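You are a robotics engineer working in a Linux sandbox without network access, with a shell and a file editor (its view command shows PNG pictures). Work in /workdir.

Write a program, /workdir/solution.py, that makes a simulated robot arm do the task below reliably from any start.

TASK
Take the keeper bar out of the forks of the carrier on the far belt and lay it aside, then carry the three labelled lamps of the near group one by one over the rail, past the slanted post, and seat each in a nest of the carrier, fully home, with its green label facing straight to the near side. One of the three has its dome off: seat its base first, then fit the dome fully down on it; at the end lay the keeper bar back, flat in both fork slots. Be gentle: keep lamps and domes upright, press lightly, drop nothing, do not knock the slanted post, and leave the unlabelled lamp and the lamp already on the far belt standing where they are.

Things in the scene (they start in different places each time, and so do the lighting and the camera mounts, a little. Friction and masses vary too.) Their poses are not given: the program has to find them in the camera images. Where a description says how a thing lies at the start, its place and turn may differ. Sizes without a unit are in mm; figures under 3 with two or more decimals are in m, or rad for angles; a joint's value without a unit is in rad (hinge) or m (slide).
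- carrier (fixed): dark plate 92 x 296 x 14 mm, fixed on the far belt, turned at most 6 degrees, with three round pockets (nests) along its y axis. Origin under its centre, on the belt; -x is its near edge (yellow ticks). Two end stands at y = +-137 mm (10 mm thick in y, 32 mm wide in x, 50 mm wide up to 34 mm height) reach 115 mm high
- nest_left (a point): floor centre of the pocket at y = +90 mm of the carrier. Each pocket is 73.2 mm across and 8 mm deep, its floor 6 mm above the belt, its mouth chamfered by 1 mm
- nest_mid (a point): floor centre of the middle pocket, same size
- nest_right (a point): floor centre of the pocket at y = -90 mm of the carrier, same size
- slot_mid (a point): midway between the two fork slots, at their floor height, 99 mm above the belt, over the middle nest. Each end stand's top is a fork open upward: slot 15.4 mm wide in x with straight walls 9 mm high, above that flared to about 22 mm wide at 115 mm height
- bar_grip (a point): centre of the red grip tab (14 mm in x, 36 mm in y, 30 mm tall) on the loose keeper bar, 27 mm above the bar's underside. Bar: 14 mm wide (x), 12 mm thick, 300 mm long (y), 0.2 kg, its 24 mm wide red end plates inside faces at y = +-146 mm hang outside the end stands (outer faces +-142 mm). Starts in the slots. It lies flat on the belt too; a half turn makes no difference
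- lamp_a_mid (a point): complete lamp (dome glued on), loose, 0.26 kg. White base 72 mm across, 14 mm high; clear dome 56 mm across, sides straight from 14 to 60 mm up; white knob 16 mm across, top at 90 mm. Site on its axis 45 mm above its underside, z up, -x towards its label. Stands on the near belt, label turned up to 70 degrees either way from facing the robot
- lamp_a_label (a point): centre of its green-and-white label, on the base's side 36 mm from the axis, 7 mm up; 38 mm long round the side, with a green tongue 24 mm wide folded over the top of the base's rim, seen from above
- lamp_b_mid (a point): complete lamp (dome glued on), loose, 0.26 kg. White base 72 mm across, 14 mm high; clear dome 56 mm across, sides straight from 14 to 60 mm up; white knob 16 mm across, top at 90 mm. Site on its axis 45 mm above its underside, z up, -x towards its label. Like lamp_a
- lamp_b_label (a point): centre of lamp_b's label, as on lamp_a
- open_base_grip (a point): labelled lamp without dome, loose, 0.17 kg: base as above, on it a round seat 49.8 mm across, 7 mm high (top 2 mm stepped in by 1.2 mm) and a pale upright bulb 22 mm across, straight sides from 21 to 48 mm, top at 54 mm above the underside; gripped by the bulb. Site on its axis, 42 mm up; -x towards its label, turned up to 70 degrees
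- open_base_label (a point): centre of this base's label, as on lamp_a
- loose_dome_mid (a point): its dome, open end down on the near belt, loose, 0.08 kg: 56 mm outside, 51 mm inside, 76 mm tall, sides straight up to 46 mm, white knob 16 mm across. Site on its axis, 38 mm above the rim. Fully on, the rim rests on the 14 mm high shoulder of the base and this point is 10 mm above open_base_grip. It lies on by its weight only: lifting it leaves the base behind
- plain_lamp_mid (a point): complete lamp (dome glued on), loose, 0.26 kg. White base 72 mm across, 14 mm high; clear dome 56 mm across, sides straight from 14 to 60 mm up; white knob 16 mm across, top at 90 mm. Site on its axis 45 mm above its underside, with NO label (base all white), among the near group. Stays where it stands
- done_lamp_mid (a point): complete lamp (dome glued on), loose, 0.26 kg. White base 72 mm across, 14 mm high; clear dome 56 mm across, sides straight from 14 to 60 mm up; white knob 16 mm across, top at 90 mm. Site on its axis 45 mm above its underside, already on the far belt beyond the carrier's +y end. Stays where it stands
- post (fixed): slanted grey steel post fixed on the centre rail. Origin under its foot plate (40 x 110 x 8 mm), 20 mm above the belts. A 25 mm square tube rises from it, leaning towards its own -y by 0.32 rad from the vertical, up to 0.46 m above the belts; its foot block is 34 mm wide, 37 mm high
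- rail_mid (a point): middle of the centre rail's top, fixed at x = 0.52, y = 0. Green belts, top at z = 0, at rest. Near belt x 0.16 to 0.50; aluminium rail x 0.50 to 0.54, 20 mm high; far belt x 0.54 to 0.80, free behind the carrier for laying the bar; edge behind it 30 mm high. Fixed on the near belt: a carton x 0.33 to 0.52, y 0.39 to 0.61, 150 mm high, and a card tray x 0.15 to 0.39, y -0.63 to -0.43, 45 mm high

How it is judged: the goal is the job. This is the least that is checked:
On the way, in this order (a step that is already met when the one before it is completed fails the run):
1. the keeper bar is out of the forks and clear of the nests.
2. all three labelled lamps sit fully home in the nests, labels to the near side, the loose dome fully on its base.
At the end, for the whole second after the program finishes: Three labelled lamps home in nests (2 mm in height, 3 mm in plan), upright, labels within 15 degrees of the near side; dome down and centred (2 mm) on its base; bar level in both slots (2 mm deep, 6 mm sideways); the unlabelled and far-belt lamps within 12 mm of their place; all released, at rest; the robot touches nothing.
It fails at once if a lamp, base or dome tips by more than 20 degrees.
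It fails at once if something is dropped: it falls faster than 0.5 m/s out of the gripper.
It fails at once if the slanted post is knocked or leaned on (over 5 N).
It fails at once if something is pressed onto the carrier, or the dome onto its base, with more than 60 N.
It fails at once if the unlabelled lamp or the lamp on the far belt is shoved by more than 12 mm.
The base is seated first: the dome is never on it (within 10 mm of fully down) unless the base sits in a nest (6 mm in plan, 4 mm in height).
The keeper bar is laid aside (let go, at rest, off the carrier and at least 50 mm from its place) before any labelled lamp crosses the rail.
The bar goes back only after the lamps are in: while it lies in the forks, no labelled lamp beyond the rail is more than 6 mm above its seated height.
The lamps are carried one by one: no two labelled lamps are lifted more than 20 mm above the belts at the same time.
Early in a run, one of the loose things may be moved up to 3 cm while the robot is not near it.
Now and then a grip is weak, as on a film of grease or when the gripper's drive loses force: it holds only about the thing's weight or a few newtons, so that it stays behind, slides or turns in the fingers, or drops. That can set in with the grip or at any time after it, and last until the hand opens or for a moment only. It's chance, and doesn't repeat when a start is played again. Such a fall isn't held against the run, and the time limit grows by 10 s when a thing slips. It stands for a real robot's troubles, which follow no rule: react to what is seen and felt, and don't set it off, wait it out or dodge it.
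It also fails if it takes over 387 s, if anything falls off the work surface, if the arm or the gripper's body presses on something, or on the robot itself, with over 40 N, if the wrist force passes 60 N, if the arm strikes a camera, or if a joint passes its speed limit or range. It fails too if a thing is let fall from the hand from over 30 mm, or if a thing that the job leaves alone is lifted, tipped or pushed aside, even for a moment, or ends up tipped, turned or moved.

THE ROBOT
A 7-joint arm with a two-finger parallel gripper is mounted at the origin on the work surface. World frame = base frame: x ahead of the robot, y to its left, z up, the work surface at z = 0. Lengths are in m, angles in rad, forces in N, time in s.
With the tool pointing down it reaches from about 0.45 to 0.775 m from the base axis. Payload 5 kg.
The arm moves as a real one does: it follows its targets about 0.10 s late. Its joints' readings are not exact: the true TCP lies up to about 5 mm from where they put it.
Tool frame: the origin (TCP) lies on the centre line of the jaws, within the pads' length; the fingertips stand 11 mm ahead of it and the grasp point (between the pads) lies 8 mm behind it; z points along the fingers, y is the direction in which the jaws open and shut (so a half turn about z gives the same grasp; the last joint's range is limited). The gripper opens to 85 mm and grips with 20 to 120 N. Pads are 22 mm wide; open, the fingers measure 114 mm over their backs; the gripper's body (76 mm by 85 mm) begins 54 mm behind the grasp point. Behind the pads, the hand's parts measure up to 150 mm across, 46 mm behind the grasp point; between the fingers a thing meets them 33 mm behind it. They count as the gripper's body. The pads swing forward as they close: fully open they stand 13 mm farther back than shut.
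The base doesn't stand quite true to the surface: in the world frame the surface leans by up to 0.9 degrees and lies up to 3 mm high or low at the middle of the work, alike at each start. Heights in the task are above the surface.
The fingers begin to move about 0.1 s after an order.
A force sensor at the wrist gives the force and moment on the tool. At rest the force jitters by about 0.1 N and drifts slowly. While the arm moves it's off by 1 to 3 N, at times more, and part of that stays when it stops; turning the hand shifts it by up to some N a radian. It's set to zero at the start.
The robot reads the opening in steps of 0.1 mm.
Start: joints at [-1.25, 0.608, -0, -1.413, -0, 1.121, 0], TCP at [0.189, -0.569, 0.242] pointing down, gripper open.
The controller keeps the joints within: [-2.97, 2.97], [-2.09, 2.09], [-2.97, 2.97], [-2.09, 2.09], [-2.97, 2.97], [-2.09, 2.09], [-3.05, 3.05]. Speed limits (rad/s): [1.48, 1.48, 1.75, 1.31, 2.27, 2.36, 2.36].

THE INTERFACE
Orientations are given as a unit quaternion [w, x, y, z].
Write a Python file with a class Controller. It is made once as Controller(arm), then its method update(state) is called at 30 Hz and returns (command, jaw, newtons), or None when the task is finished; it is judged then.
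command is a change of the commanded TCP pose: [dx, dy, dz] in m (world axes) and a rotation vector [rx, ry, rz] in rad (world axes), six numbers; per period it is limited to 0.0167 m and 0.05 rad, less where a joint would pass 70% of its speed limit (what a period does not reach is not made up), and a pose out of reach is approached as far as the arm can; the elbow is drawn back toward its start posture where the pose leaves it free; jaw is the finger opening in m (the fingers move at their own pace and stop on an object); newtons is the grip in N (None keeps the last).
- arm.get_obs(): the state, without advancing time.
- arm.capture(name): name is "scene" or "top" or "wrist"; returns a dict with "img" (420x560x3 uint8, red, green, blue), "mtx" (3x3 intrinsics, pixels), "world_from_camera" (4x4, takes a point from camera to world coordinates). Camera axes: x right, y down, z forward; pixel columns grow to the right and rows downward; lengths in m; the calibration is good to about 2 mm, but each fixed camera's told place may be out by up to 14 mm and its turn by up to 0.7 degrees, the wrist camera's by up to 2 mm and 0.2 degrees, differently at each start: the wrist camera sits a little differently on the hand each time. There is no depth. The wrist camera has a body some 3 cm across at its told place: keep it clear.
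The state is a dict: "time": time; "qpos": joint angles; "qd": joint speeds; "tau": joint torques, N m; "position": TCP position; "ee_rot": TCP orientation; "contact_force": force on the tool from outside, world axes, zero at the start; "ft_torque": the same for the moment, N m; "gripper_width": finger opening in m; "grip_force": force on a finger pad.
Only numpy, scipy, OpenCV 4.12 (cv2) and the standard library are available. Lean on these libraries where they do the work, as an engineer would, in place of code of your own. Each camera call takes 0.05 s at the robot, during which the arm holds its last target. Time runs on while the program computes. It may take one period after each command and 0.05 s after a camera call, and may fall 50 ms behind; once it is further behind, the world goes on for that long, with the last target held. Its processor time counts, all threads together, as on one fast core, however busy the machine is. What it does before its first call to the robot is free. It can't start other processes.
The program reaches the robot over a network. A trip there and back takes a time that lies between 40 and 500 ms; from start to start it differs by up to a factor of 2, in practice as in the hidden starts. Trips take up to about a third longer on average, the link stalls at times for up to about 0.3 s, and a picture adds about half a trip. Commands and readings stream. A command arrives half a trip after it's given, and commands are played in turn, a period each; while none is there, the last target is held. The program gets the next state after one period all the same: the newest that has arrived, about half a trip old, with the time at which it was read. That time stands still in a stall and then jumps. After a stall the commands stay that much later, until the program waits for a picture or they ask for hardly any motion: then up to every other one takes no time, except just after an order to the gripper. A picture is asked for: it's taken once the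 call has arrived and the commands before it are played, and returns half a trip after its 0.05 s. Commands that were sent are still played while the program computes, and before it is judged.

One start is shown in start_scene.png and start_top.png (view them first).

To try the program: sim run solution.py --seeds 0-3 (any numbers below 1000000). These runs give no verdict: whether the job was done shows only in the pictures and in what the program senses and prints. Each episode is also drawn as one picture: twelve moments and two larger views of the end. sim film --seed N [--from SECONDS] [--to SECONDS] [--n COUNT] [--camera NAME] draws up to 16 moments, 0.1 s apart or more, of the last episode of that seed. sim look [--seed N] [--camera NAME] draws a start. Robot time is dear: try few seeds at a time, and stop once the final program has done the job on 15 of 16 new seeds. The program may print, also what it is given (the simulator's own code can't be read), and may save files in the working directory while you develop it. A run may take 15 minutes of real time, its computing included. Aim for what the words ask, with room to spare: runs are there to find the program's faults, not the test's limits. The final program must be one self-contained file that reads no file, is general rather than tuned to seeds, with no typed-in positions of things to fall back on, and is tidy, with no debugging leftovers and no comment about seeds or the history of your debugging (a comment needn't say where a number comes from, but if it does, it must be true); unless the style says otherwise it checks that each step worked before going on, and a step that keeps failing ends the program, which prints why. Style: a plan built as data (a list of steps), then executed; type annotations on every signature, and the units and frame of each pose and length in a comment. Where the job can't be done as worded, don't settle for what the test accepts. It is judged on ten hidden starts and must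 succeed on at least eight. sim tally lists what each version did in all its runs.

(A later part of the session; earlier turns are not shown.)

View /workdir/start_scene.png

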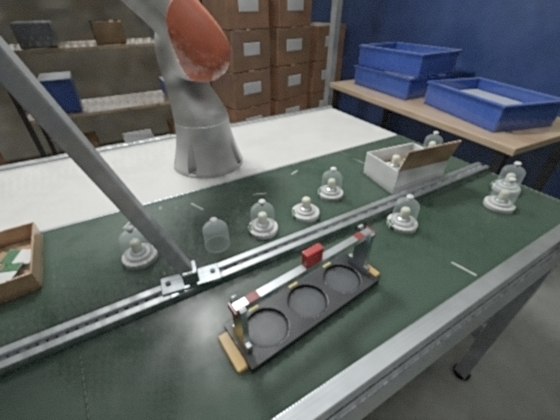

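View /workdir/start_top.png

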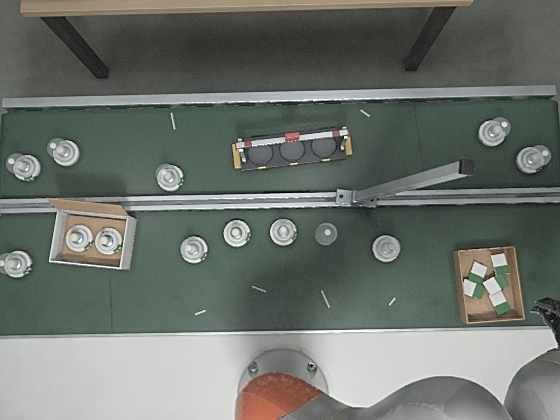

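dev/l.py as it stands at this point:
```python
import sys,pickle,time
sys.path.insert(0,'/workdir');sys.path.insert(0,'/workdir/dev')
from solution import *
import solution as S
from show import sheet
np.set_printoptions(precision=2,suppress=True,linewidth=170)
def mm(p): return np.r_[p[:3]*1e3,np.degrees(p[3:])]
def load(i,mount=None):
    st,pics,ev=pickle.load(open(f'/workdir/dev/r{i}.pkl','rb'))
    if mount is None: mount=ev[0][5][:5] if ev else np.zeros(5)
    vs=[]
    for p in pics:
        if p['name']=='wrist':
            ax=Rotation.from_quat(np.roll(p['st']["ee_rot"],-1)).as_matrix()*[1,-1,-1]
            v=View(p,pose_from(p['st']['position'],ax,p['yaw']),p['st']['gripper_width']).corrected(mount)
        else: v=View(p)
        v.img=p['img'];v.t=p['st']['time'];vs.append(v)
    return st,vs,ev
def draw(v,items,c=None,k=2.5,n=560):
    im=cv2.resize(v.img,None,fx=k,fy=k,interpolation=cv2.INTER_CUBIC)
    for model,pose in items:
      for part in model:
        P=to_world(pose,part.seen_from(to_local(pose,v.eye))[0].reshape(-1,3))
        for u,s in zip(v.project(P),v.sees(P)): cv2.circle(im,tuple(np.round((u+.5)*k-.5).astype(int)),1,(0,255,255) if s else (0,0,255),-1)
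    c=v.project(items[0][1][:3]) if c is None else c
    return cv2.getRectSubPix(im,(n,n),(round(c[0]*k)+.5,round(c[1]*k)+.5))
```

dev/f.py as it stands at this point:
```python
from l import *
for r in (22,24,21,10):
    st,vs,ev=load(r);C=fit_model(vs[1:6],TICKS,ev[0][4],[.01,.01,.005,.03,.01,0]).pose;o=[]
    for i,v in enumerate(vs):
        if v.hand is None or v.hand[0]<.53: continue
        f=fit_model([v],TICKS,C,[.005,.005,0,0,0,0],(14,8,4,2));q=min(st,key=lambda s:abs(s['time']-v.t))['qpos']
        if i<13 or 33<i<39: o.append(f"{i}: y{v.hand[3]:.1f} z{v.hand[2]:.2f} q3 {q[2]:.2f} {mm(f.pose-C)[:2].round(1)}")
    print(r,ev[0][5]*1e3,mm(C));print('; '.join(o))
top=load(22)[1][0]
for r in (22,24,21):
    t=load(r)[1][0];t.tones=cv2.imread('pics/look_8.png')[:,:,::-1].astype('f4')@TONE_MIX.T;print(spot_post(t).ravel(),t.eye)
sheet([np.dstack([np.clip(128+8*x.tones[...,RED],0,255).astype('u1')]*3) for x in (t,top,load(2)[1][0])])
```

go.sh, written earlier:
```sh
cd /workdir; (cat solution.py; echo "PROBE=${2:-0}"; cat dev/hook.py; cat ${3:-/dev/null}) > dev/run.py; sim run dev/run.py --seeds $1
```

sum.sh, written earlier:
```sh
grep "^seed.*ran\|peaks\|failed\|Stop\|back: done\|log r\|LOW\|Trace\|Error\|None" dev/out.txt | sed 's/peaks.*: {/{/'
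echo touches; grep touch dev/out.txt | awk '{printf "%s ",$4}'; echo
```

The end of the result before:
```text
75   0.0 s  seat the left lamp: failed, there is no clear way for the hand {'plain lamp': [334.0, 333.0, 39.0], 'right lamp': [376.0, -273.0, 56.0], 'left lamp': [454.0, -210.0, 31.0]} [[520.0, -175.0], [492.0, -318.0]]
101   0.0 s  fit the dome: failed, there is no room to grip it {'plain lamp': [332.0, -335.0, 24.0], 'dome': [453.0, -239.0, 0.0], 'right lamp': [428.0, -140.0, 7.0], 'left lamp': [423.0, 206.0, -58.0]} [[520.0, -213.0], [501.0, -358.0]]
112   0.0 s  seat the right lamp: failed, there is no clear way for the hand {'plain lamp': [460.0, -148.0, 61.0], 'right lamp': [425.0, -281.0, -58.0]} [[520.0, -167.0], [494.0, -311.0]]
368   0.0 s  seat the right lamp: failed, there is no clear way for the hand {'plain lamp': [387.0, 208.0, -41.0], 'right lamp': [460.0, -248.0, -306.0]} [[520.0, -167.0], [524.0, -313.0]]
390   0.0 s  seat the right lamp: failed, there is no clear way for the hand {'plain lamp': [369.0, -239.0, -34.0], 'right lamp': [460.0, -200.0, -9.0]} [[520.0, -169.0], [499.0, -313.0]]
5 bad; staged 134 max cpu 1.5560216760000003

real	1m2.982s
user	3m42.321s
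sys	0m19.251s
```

```bash
cd /workdir && rm -f dev/r[0-4].pkl dev/r1[567].pkl && touch dev/r{0,1,2,3,4,15,16,17}.pkl; bash dev/go.sh 11,12,14,15,17 > dev/out.txt 2>&1; bash dev/sum.sh; grep ^seed dev/out.txt; grep "aim shift" dev/out.txt
```

```text
seed 11: ran (243.92 s, 4.66 s of it while the program computed)
  {'wrist_N': 13.52, 'joint_speed': 0.51}
    242.2 s  lay the keeper bar back: done
    log r27
seed 12: ran (220.22 s, 4.97 s of it while the program computed)
  {'wrist_N': 15.57, 'joint_speed': 0.51}
    218.5 s  lay the keeper bar back: done
    log r25
seed 14: ran (242.52 s, 5.17 s of it while the program computed)
  {'wrist_N': 12.48, 'joint_speed': 0.51}
           [134.1 #33] LOW SUPPORT 0.65
    240.7 s  lay the keeper bar back: done
    log r26
seed 15: ran (278.85 s, 5.21 s of it while the program computed)
  {'wrist_N': 13.76, 'joint_speed': 0.53}
    277.1 s  lay the keeper bar back: done
    log r28
seed 17: ran (232.69 s, 5.15 s of it while the program computed)
  {'wrist_N': 12.47, 'joint_speed': 0.52}
    230.9 s  lay the keeper bar back: done
    log r29
touches
-2.4 0.12 -0.2 -1.19 0.46 1.4 -2.27 0.01 -1.16 0.16 0.0 0.93 -1.65 -0.29 -0.13 -1.14 0.76 0.95 -2.71 -0.47 -0.56 -0.53 5.33 -1.47 10.65 9.95 9.93 9.93 9.92 9.86 1.09 -1.85 0.71 -1.71 -0.63 0.24 0.82 
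seed 11: ran (243.92 s, 4.66 s of it while the program computed)
seed 12: ran (220.22 s, 4.97 s of it while the program computed)
seed 14: ran (242.52 s, 5.17 s of it while the program computed)
seed 15: ran (278.85 s, 5.21 s of it while the program computed)
seed 17: ran (232.69 s, 5.15 s of it while the program computed)
seed 11 drawn, picture: /workdir/pics/film_54_11.png
seed 12 drawn, picture: /workdir/pics/film_54_12.png
seed 14 drawn, picture: /workdir/pics/film_54_14.png
seed 15 drawn, picture: /workdir/pics/film_54_15.png
seed 17 drawn, picture: /workdir/pics/film_54_17.png
           [39.1 #10] in; aim shift [-0.   0.  -2.4]
           [94.0 #24] in; aim shift [-0.58 -0.13  0.12]
           [126.8 #31] in; aim shift [-0.37  0.05 -0.2 ]
           [165.7 #38] in; aim shift [-2.98  3.94 -1.18]
           [204.4 #45] in; aim shift [ 2.59 -5.08  0.45]
           [237.9 #52] in; aim shift [0.01 0.06 1.4 ]
           [36.0 #10] in; aim shift [-0.    0.01 -2.27]
           [86.5 #24] in; aim shift [-0.25  0.23  0.01]
           [117.2 #31] in; aim shift [-0.27 -0.05 -1.16]
           [148.8 #38] in; aim shift [ 0.3  -0.4   0.16]
           [182.9 #45] in; aim shift [-0.72 -0.29 -0.  ]
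           [214.7 #52] in; aim shift [-0.05  0.38  0.93]
           [38.5 #10] in; aim shift [ 0.    0.   -1.65]
           [93.4 #24] in; aim shift [-0.41  0.22 -0.29]
           [128.5 #31] in; aim shift [-0.25 -0.13 -0.13]
           [166.3 #38] in; aim shift [-1.48  2.34 -1.13]
           [201.6 #45] in; aim shift [-0.21 -2.97  0.76]
           [236.6 #52] in; aim shift [-0.05  0.28  0.95]
           [39.5 #10] in; aim shift [-0.    0.01 -2.71]
           [93.5 #24] in; aim shift [-0.32  0.44 -0.47]
           [127.5 #31] in; aim shift [-0.16 -0.24 -0.56]
           [163.9 #38] in; aim shift [ 3.74  0.9  -0.53]
           [209.2 #46] in; aim shift [-3.76 -1.96 -1.48]
           [272.7 #59] in; aim shift [1.35 3.95 1.1 ]
           [36.9 #10] in; aim shift [-0.    0.01 -1.85]
           [87.8 #24] in; aim shift [-0.6   0.33  0.71]
           [127.5 #31] in; aim shift [-0.43 -1.58 -1.71]
           [159.5 #38] in; aim shift [-0.4  -0.45 -0.64]
           [194.1 #45] in; aim shift [0.17 0.76 0.25]
           [227.1 #52] in; aim shift [-0.06  0.31  0.82]
```

```bash
cd /workdir && awk '/^seed 15: ran/,/log r28/' dev/out.txt | cut -c1-170; cd dev; cat > f.py <<'E'
from l import *
st,vs,ev=load(28);ims=[]
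for e in ev:
    if e[0]=='hold' and e[1] in (38,45,52,53):
        v=vs[e[1]];f=fit_model([v],TICKS,e[4],[.004,.004,0,0,0,0],(14,8,4,2));print(e[1],mm(f.pose-e[4]),f.support)
        ims.append(draw(v,[(TICKS,e[4])],c=np.array([280,210]),k=1.5,n=800))
sheet(ims,c=2)
E
python3 f.py
```

View /workdir/m.png

```text
seed 15: ran (278.85 s, 5.21 s of it while the program computed)
  peaks (forces smoothed over 0.04 s; joint_speed as a share of its limit): {'wrist_N': 13.76, 'joint_speed': 0.53}
  printed:
           [15.7 #5] carrier [658.34  44.1    0.04  -4.68  -0.15   0.  ] [ 0.16  0.16 -0.2   0.54  0.95] post [ 520.   -171.63   20.    525.52 -317.33  460.  ] 2
     16.5 s  survey the far belt: done
           [19.1 #7] loc keeper bar [657.46  41.89  98.71  -4.67  -0.62   0.  ] in carrier [ 0.91 -1.36 97.5   0.01 -0.46 -0.04]
           [24.6 #8] hold [  0.   0. -28. -90.   0.   0.]
           [24.6 #8] route z 0.156 vias 0
           [27.4 #9] hold [  0.   0. -28. -90.   0.   0.]
           [30.3 #10] hold [  0.   0. -28. -90.   0.   0.]
           [39.5 #10] touch -2.71 [-0.52  0.31  4.56 -0.29  0.21 -0.02]
           [39.5 #10] in; aim shift [-0.    0.01 -2.71]
           [43.5 #12] loc keeper bar [761.27  78.76  -1.03  -4.54  -0.3    0.  ] in carrier [100.96  45.09  -0.9    0.14  -0.14  -0.01]
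     44.3 s  lay the keeper bar aside: done
     62.0 s  survey the near belt: done
           [69.3 #21] loc open base [ 410.12 -154.36    2.05   12.      0.      0.  ]
           [75.0 #22] hold [ -0.07   1.82 -39.02 -90.     0.     0.  ]
           [75.0 #22] route z 0.094 vias 0
           [78.2 #23] hold [ -0.08   2.07 -38.93 -90.     0.     0.  ]
           [79.8 #24] hold [ -0.02   2.04 -38.82 -90.     0.     0.  ]
           [93.5 #24] touch -0.47 [-0.49 -0.51  4.82 -0.09  0.19  0.02]
           [93.5 #24] in; aim shift [-0.32  0.44 -0.47]
           [97.4 #26] loc open base [657.    42.83   4.87  -4.68   0.     0.  ] in carrier [0.36 0.12 4.26 0.   0.15 0.01]
     98.1 s  seat the open base: done
           [102.3 #28] loc dome [423.82  20.06  -0.35   0.     0.     0.  ]
           [108.5 #29] hold [ -1.11   1.5  -38.1  -90.     0.     0.  ]
           [108.5 #29] route z 0.123 vias 0
           [112.1 #30] hold [ -1.11   1.5  -38.1  -90.     0.     0.  ]
           [114.0 #31] hold [ -1.11   1.5  -38.1  -90.     0.     0.  ]
           [127.5 #31] touch -0.56 [-0.27 -0.97  4.42 -0.18  0.11 -0.  ]
           [127.5 #31] in; aim shift [-0.16 -0.24 -0.56]
           [133.4 #33] loc dome [656.94  43.04  18.79  -4.68  -0.15   0.  ] in carrier [ 0.39  0.56 19.81  0.   -0.   -0.  ]
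    134.2 s  fit the dome: done
           [139.3 #35] loc lamp [426.52 158.27  -0.94  64.     0.     0.  ]
           [145.1 #36] hold [  0.38   1.13 -51.94  90.     0.     0.  ]
           [145.1 #36] route z 0.122 vias 1
           [148.1 #37] hold [  0.44   1.32 -51.94  90.     0.     0.  ]
           [150.1 #38] hold [  0.39   1.33 -51.97  90.     0.     0.  ]
           [163.9 #38] touch -0.53 [-0.76  0.12  6.41 -0.08  0.24  0.01]
           [163.9 #38] in; aim shift [ 3.74  0.9  -0.53]
           [167.9 #40] loc lamp [667.73 133.66   3.7   -6.68   0.     0.  ] in carrier [-0.09 89.86  4.19 -2.    0.15  0.01]
    168.6 s  seat the left lamp: done
           [175.1 #42] loc lamp [ 379.51 -312.25    2.57   76.      0.      0.  ]
           [181.7 #43] hold [  0.72   1.95 -51.99 -90.     0.     0.  ]
           [181.7 #43] route z 0.122 vias 1
           [188.8 #44] hold [  0.48   1.93 -52.3  -90.     0.     0.  ]
           [190.8 #45] hold [  0.5   1.9 -52.4 -90.    0.    0. ]
           [198.9 #45] touch 5.33 [-0.4  -0.88  4.49 -0.11  0.16  0.01]
           [199.2 #46] hold [  0.86   1.9  -52.72 -90.     0.     0.  ]
           [209.2 #46] touch -1.47 [-0.74  0.48  4.66  0.02  0.13 -0.01]
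           [209.2 #46] in; aim shift [-3.76 -1.96 -1.48]
           [213.0 #48] loc lamp [649.25 -47.1    5.17  -4.68   0.     0.  ] in carrier [  0.14 -89.99   4.63   0.     0.15   0.01]
    213.6 s  seat the right lamp: done
           [219.6 #50] loc keeper bar [761.27  78.69  -1.    -4.56  -0.29   0.  ] in carrier [101.34  44.95  -0.31   0.13  -0.13  -0.01]
           [226.6 #51] hold [  0.   0. -28. -90.   0.  -0.]
           [226.6 #51] route z 0.156 vias 0
           [229.2 #52] hold [  0.   0. -28. -90.   0.  -0.]
           [230.5 #53] hold [  0.   0. -28. -90.   0.  -0.]
           [238.3 #53] touch 10.65 [ 3.52  0.52  2.78  0.12 -0.76 -0.03]
           [238.6 #54] hold [  0.   0. -28. -90.   0.  -0.]
           [242.7 #54] touch 9.95 [ 0.14  0.85  4.54 -0.16  0.05 -0.15]
           [243.0 #55] hold [  0.   0. -28. -90.   0.  -0.]
           [247.3 #55] touch 9.93 [ 0.22  0.94  4.73 -0.03 -0.01 -0.07]
           [247.6 #56] hold [  0.   0. -28. -90.   0.  -0.]
           [250.9 #56] touch 9.93 [ 0.2   0.84  4.49 -0.03  0.   -0.05]
           [251.1 #57] hold [  0.   0. -28. -90.   0.  -0.]
           [254.4 #57] touch 9.92 [ 0.06  0.69  4.56 -0.02  0.05 -0.04]
           [254.7 #58] hold [  0.   0. -28. -90.   0.  -0.]
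           [257.7 #58] touch 9.86 [-0.22  0.16  4.84 -0.05  0.09 -0.03]
           [258.1 #59] hold [  0.   0. -28. -90.   0.  -0.]
           [272.7 #59] touch 1.09 [ 0.98  0.6   5.25 -0.24 -0.14 -0.02]
           [272.7 #59] in; aim shift [1.35 3.95 1.1 ]
           [276.4 #61] loc keeper bar [657.26  45.61  98.    -4.8   -0.75   0.  ] in carrier [ 0.39  2.57 97.58 -0.12 -0.59 -0.05]
    277.1 s  lay the keeper bar back: done
    log r28
38 [3.8  0.59 0.   0.   0.   0.  ] 0.4666666666666667
45 [-4.28 -1.05  0.    0.    0.    0.  ] 0.8166666666666667
52 [0.05 0.48 0.   0.   0.   0.  ] 1.0
53 [0.02 0.38 0.   0.   0.   0.  ] 1.0
```

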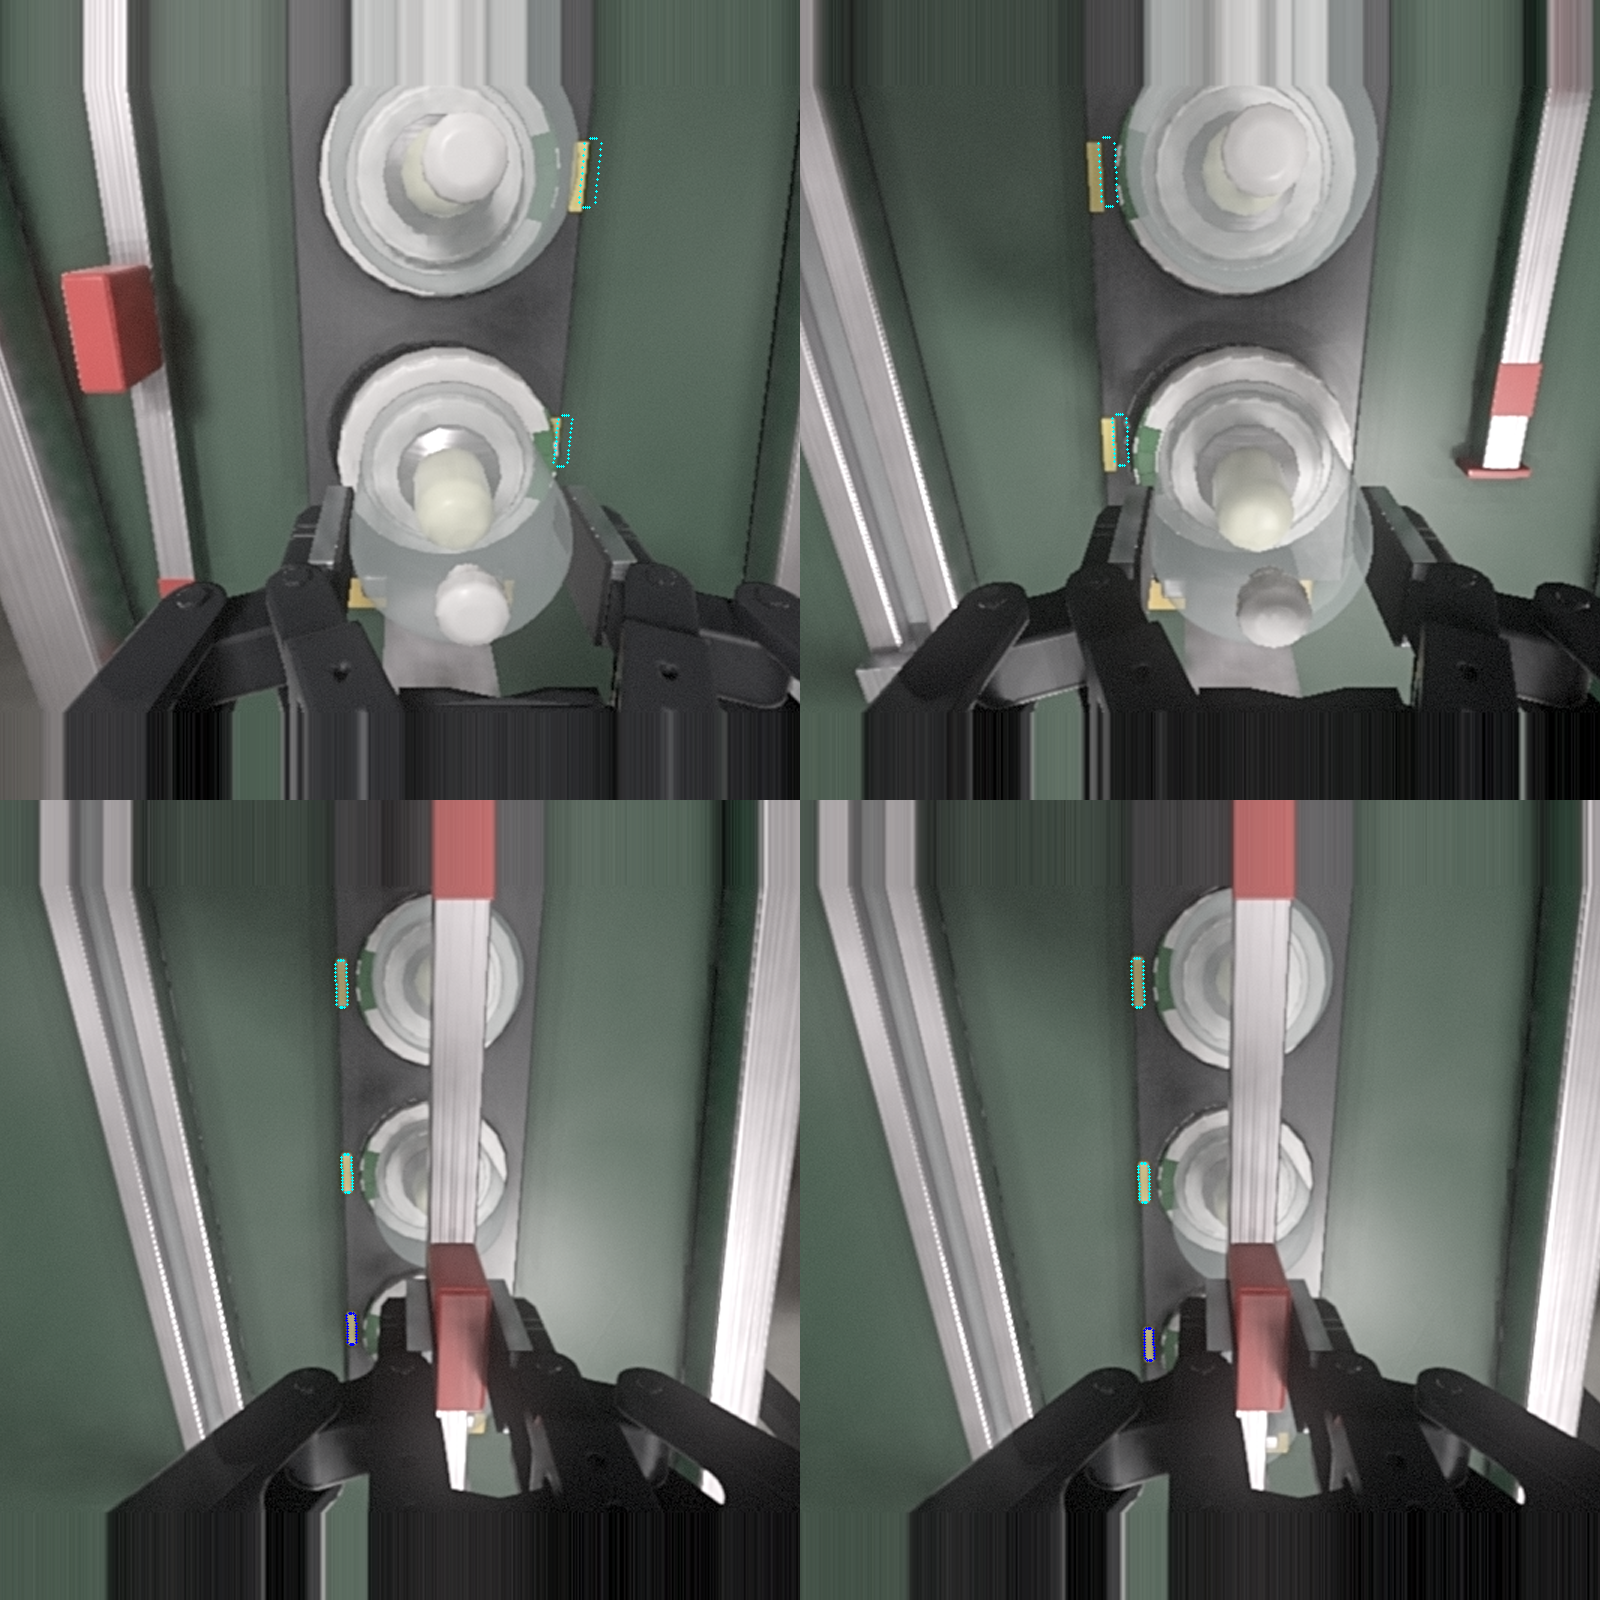

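```bash
cd /workdir/dev; cat > f.py <<'E'
from l import *
for r in (21,22,24,25,26,27,28,29):
    st,vs,ev=load(r,np.zeros(5));pics=pickle.load(open(f'r{r}.pkl','rb'))[1]
    car=ev[0][4];q=[p['st']['qpos'][2] for p in pics]
    late=[v for i,v in enumerate(vs) if i>5 and v.hand is not None and v.hand[0]>.55 and fit_model([v],TICKS,car,[.004,.004,0,0,0,0],(14,8,4,2)).support>.6]
    f=fit_model(late,TICKS,car,[0.01, 0.01, 0.005, 0.03, 0.01, 0],(14,8,4,2),calibrate=True)
    print(r,'first',ev[0][5]*1e3,'late',f.calibration*1e3,round(f.support,2),len(late),sum(v.hand[3]<0 for v in late),'q3',np.array(q[1:8]),'dcar',mm(f.pose-car))
    st,vs,ev=load(r)
    print('    held',np.mean([e[3][:2]*1e3 for e in ev if e[0]=='hold' and e[2] in('lamp','open base')],0),'bar',end=' ')
    for e in ev:
        if e[0]=='hold' and e[2]=='keeper bar':
            g=fit_model([vs[e[1]].in_hand_frame()],BAR_MARKS,e[3],[0,.002,0,0,0,0],(10,4,2));print(round(g.pose[1]*1e3,2),f'({g.support:.2f})',end=' ')
    print()
t=np.array([s['time'] for s in st]);Q=np.array([s['qpos'] for s in st])
for x in np.arange(0,30,.7): i=np.searchsorted(t,x);print(round(x,1),Q[i])
E
OMP_NUM_THREADS=1 python3 f.py
```

```text
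21 first [ 0.35  0.03 -0.18  1.22 -0.24] late [ 0.3  -0.32  1.11  1.32 -0.51] 0.95 31 4 q3 [0.08 0.05 0.27 0.35 0.24 0.19 0.12] dcar [-1.64 -0.16 -0.78  0.02 -0.03  0.  ]
    held [-0.16 -1.36] bar -0.82 (0.27) -0.88 (0.27) -0.98 (0.23) -0.75 (0.30) -0.8 (0.23) -1.24 (0.60) -0.85 (0.47) -0.86 (0.50) 
22 first [ 0.85 -0.1   0.22  2.73  0.03] late [ 0.42 -0.39  1.38  1.42 -0.03] 0.96 34 3 q3 [0.07 0.05 0.26 0.35 0.23 0.19 0.12] dcar [-0.32  1.4  -0.79 -0.03 -0.14  0.  ]
    held [ 0.12 -0.12] bar 0.22 (0.27) 0.37 (0.23) 0.26 (0.23) 0.61 (0.30) 0.5 (0.37) 0.52 (0.33) 
24 first [ 0.82  0.18 -0.57  2.59  0.02] late [ 0.44 -0.2   0.7   1.72 -0.18] 0.96 34 3 q3 [0.07 0.05 0.26 0.34 0.23 0.19 0.12] dcar [-0.7   1.14 -1.16 -0.02 -0.44  0.  ]
    held [ 0.13 -0.6 ] bar -0.29 (0.20) -0.27 (0.23) -0.19 (0.27) -0.14 (0.53) -0.06 (0.47) 0.06 (0.43) 
25 first [ 0.47  0.49 -1.29  1.47  0.94] late [ 0.25 -0.05  0.1   0.88  0.04] 0.95 27 3 q3 [0.1  0.07 0.27 0.35 0.24 0.19 0.12] dcar [ 0.09 -0.49 -1.37 -0.07 -0.15  0.  ]
    held [0.14 0.07] bar 0.26 (0.30) 0.55 (0.30) 0.35 (0.27) 0.59 (0.47) 0.5 (0.60) 0.58 (0.50) 
26 first [ 0.75  0.26 -0.89  2.28 -0.28] late [ 0.59 -0.18  0.56  2.27 -0.25] 0.96 26 3 q3 [0.12 0.08 0.28 0.35 0.24 0.19 0.12] dcar [-0.76  0.73 -0.68 -0.   -0.31  0.  ]
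    held [-0.01 -0.48] bar -0.1 (0.47) -0.09 (0.40) -0.3 (0.40) -0.48 (0.47) -0.41 (0.53) -0.31 (0.53) 
27 first [ 0.4  -0.67  1.64  0.81 -1.77] late [ 0.79 -0.6   2.08  2.4  -0.57] 0.93 28 4 q3 [0.11 0.07 0.28 0.36 0.24 0.2  0.13] dcar [-1.4   1.71 -0.88  0.1  -0.39  0.  ]
    held [ 0.11 -1.21] bar -1.11 (0.53) -1.01 (0.43) -0.98 (0.57) -0.77 (0.47) -0.96 (0.57) -1.05 (0.50) 
28 first [ 0.16  0.16 -0.2   0.54  0.95] late [ 0.24 -0.39  1.35  0.41  0.23] 0.96 34 2 q3 [0.07 0.05 0.26 0.33 0.22 0.18 0.11] dcar [ 1.67  0.16 -1.88 -0.13 -0.24  0.  ]
    held [0.36 1.74] bar 1.58 (0.33) 1.65 (0.27) 1.63 (0.37) 1.82 (0.63) 1.78 (0.60) 1.76 (0.63) 1.74 (0.57) 1.75 (0.67) 1.77 (0.57) 1.76 (0.63) 1.76 (0.57) 1.72 (0.60) 
29 first [ 0.36 -0.15  0.67  1.12  0.77] late [-0.05 -0.17  0.61 -0.19 -0.01] 0.94 29 8 q3 [0.11 0.07 0.27 0.35 0.23 0.19 0.12] dcar [-0.47 -1.06 -1.22 -0.04  0.06  0.  ]
    held [-0.01 -0.13] bar -0.0 (0.30) 0.24 (0.47) 0.04 (0.50) 0.37 (0.43) -0.0 (0.43) -0.0 (0.47) 
0.0 [-1.25  0.61 -0.   -1.41  0.    1.12  0.  ]
0.7 [-1.25  0.61  0.   -1.41 -0.    1.12  0.  ]
1.4 [-1.25  0.54 -0.   -1.53  0.    1.07 -0.  ]
2.1 [-1.25  0.33 -0.   -1.88  0.    0.94 -0.  ]
2.8 [-1.19  0.3   0.02 -1.93 -0.01  0.92  0.08]
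3.5 [-0.89  0.3   0.11 -1.93 -0.04  0.92  0.49]
4.2 [-0.48  0.3   0.21 -1.93 -0.08  0.92  1.02]
4.9 [-0.22  0.3   0.25 -1.93 -0.09  0.92  1.32]
5.6 [-0.12  0.45  0.18 -1.72 -0.09  0.99  1.53]
6.3 [-0.05  0.55  0.11 -1.54 -0.07  1.05  1.67]
7.0 [-0.05  0.55  0.11 -1.54 -0.07  1.05  1.67]
7.7 [-0.06  0.67  0.07 -1.49 -0.05  0.98  1.61]
8.4 [-0.06  0.67  0.07 -1.49 -0.05  0.98  1.61]
9.1 [-0.07  0.66  0.09 -1.51 -0.06  0.98  1.5 ]
9.8 [-0.16  0.63  0.21 -1.57 -0.15  0.96  0.91]
10.5 [-0.21  0.59  0.27 -1.65 -0.19  0.93  0.15]
11.2 [-0.21  0.59  0.27 -1.65 -0.19  0.93  0.15]
11.9 [-0.21  0.59  0.26 -1.64 -0.18  0.93  0.12]
12.6 [-0.23  0.63  0.34 -1.53 -0.23  1.02 -0.46]
13.3 [-0.25  0.69  0.42 -1.37 -0.29  1.14 -1.21]
14.0 [-0.2   0.69  0.35 -1.34 -0.24  1.15 -1.38]
14.7 [-0.2   0.7   0.34 -1.34 -0.24  1.14 -1.38]
15.4 [-0.16  0.77  0.23 -1.35 -0.19  1.05 -1.45]
16.1 [-0.16  0.77  0.23 -1.35 -0.19  1.05 -1.45]
16.8 [-0.13  0.75  0.19 -1.34 -0.15  1.06 -1.47]
17.5 [-0.13  0.75  0.19 -1.34 -0.15  1.06 -1.47]
18.2 [-0.2   0.75  0.15 -1.33 -0.12  1.07 -1.58]
18.9 [-0.22  0.75  0.12 -1.33 -0.1   1.07 -1.63]
19.6 [-0.2   0.75  0.11 -1.33 -0.1   1.07 -1.62]
20.3 [-0.07  0.75  0.09 -1.34 -0.08  1.06 -1.51]
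21.0 [-0.05  0.82  0.07 -1.37 -0.07  0.96 -1.52]
21.7 [-0.04  0.82  0.05 -1.37 -0.05  0.95 -1.53]
22.4 [-0.04  0.82  0.04 -1.37 -0.04  0.95 -1.54]
23.1 [-0.03  0.82  0.03 -1.37 -0.03  0.95 -1.54]
23.8 [-0.03  0.78  0.02 -1.36 -0.02  1.01 -1.56]
24.5 [-0.03  0.78  0.02 -1.36 -0.02  1.01 -1.56]
25.2 [-0.03  0.78  0.02 -1.36 -0.02  1.01 -1.56]
25.9 [ 0.    0.89  0.01 -1.15 -0.02  1.1  -1.53]
26.6 [ 0.04  1.06  0.01 -0.81 -0.01  1.27 -1.5 ]
27.3 [ 0.04  1.06  0.01 -0.81 -0.01  1.27 -1.5 ]
28.0 [ 0.04  1.08  0.01 -0.82 -0.01  1.24 -1.5 ]
28.7 [ 0.04  1.15  0.   -0.84 -0.01  1.15 -1.5 ]
29.4 [ 0.05  1.22  0.   -0.83 -0.01  1.09 -1.5 ]
```

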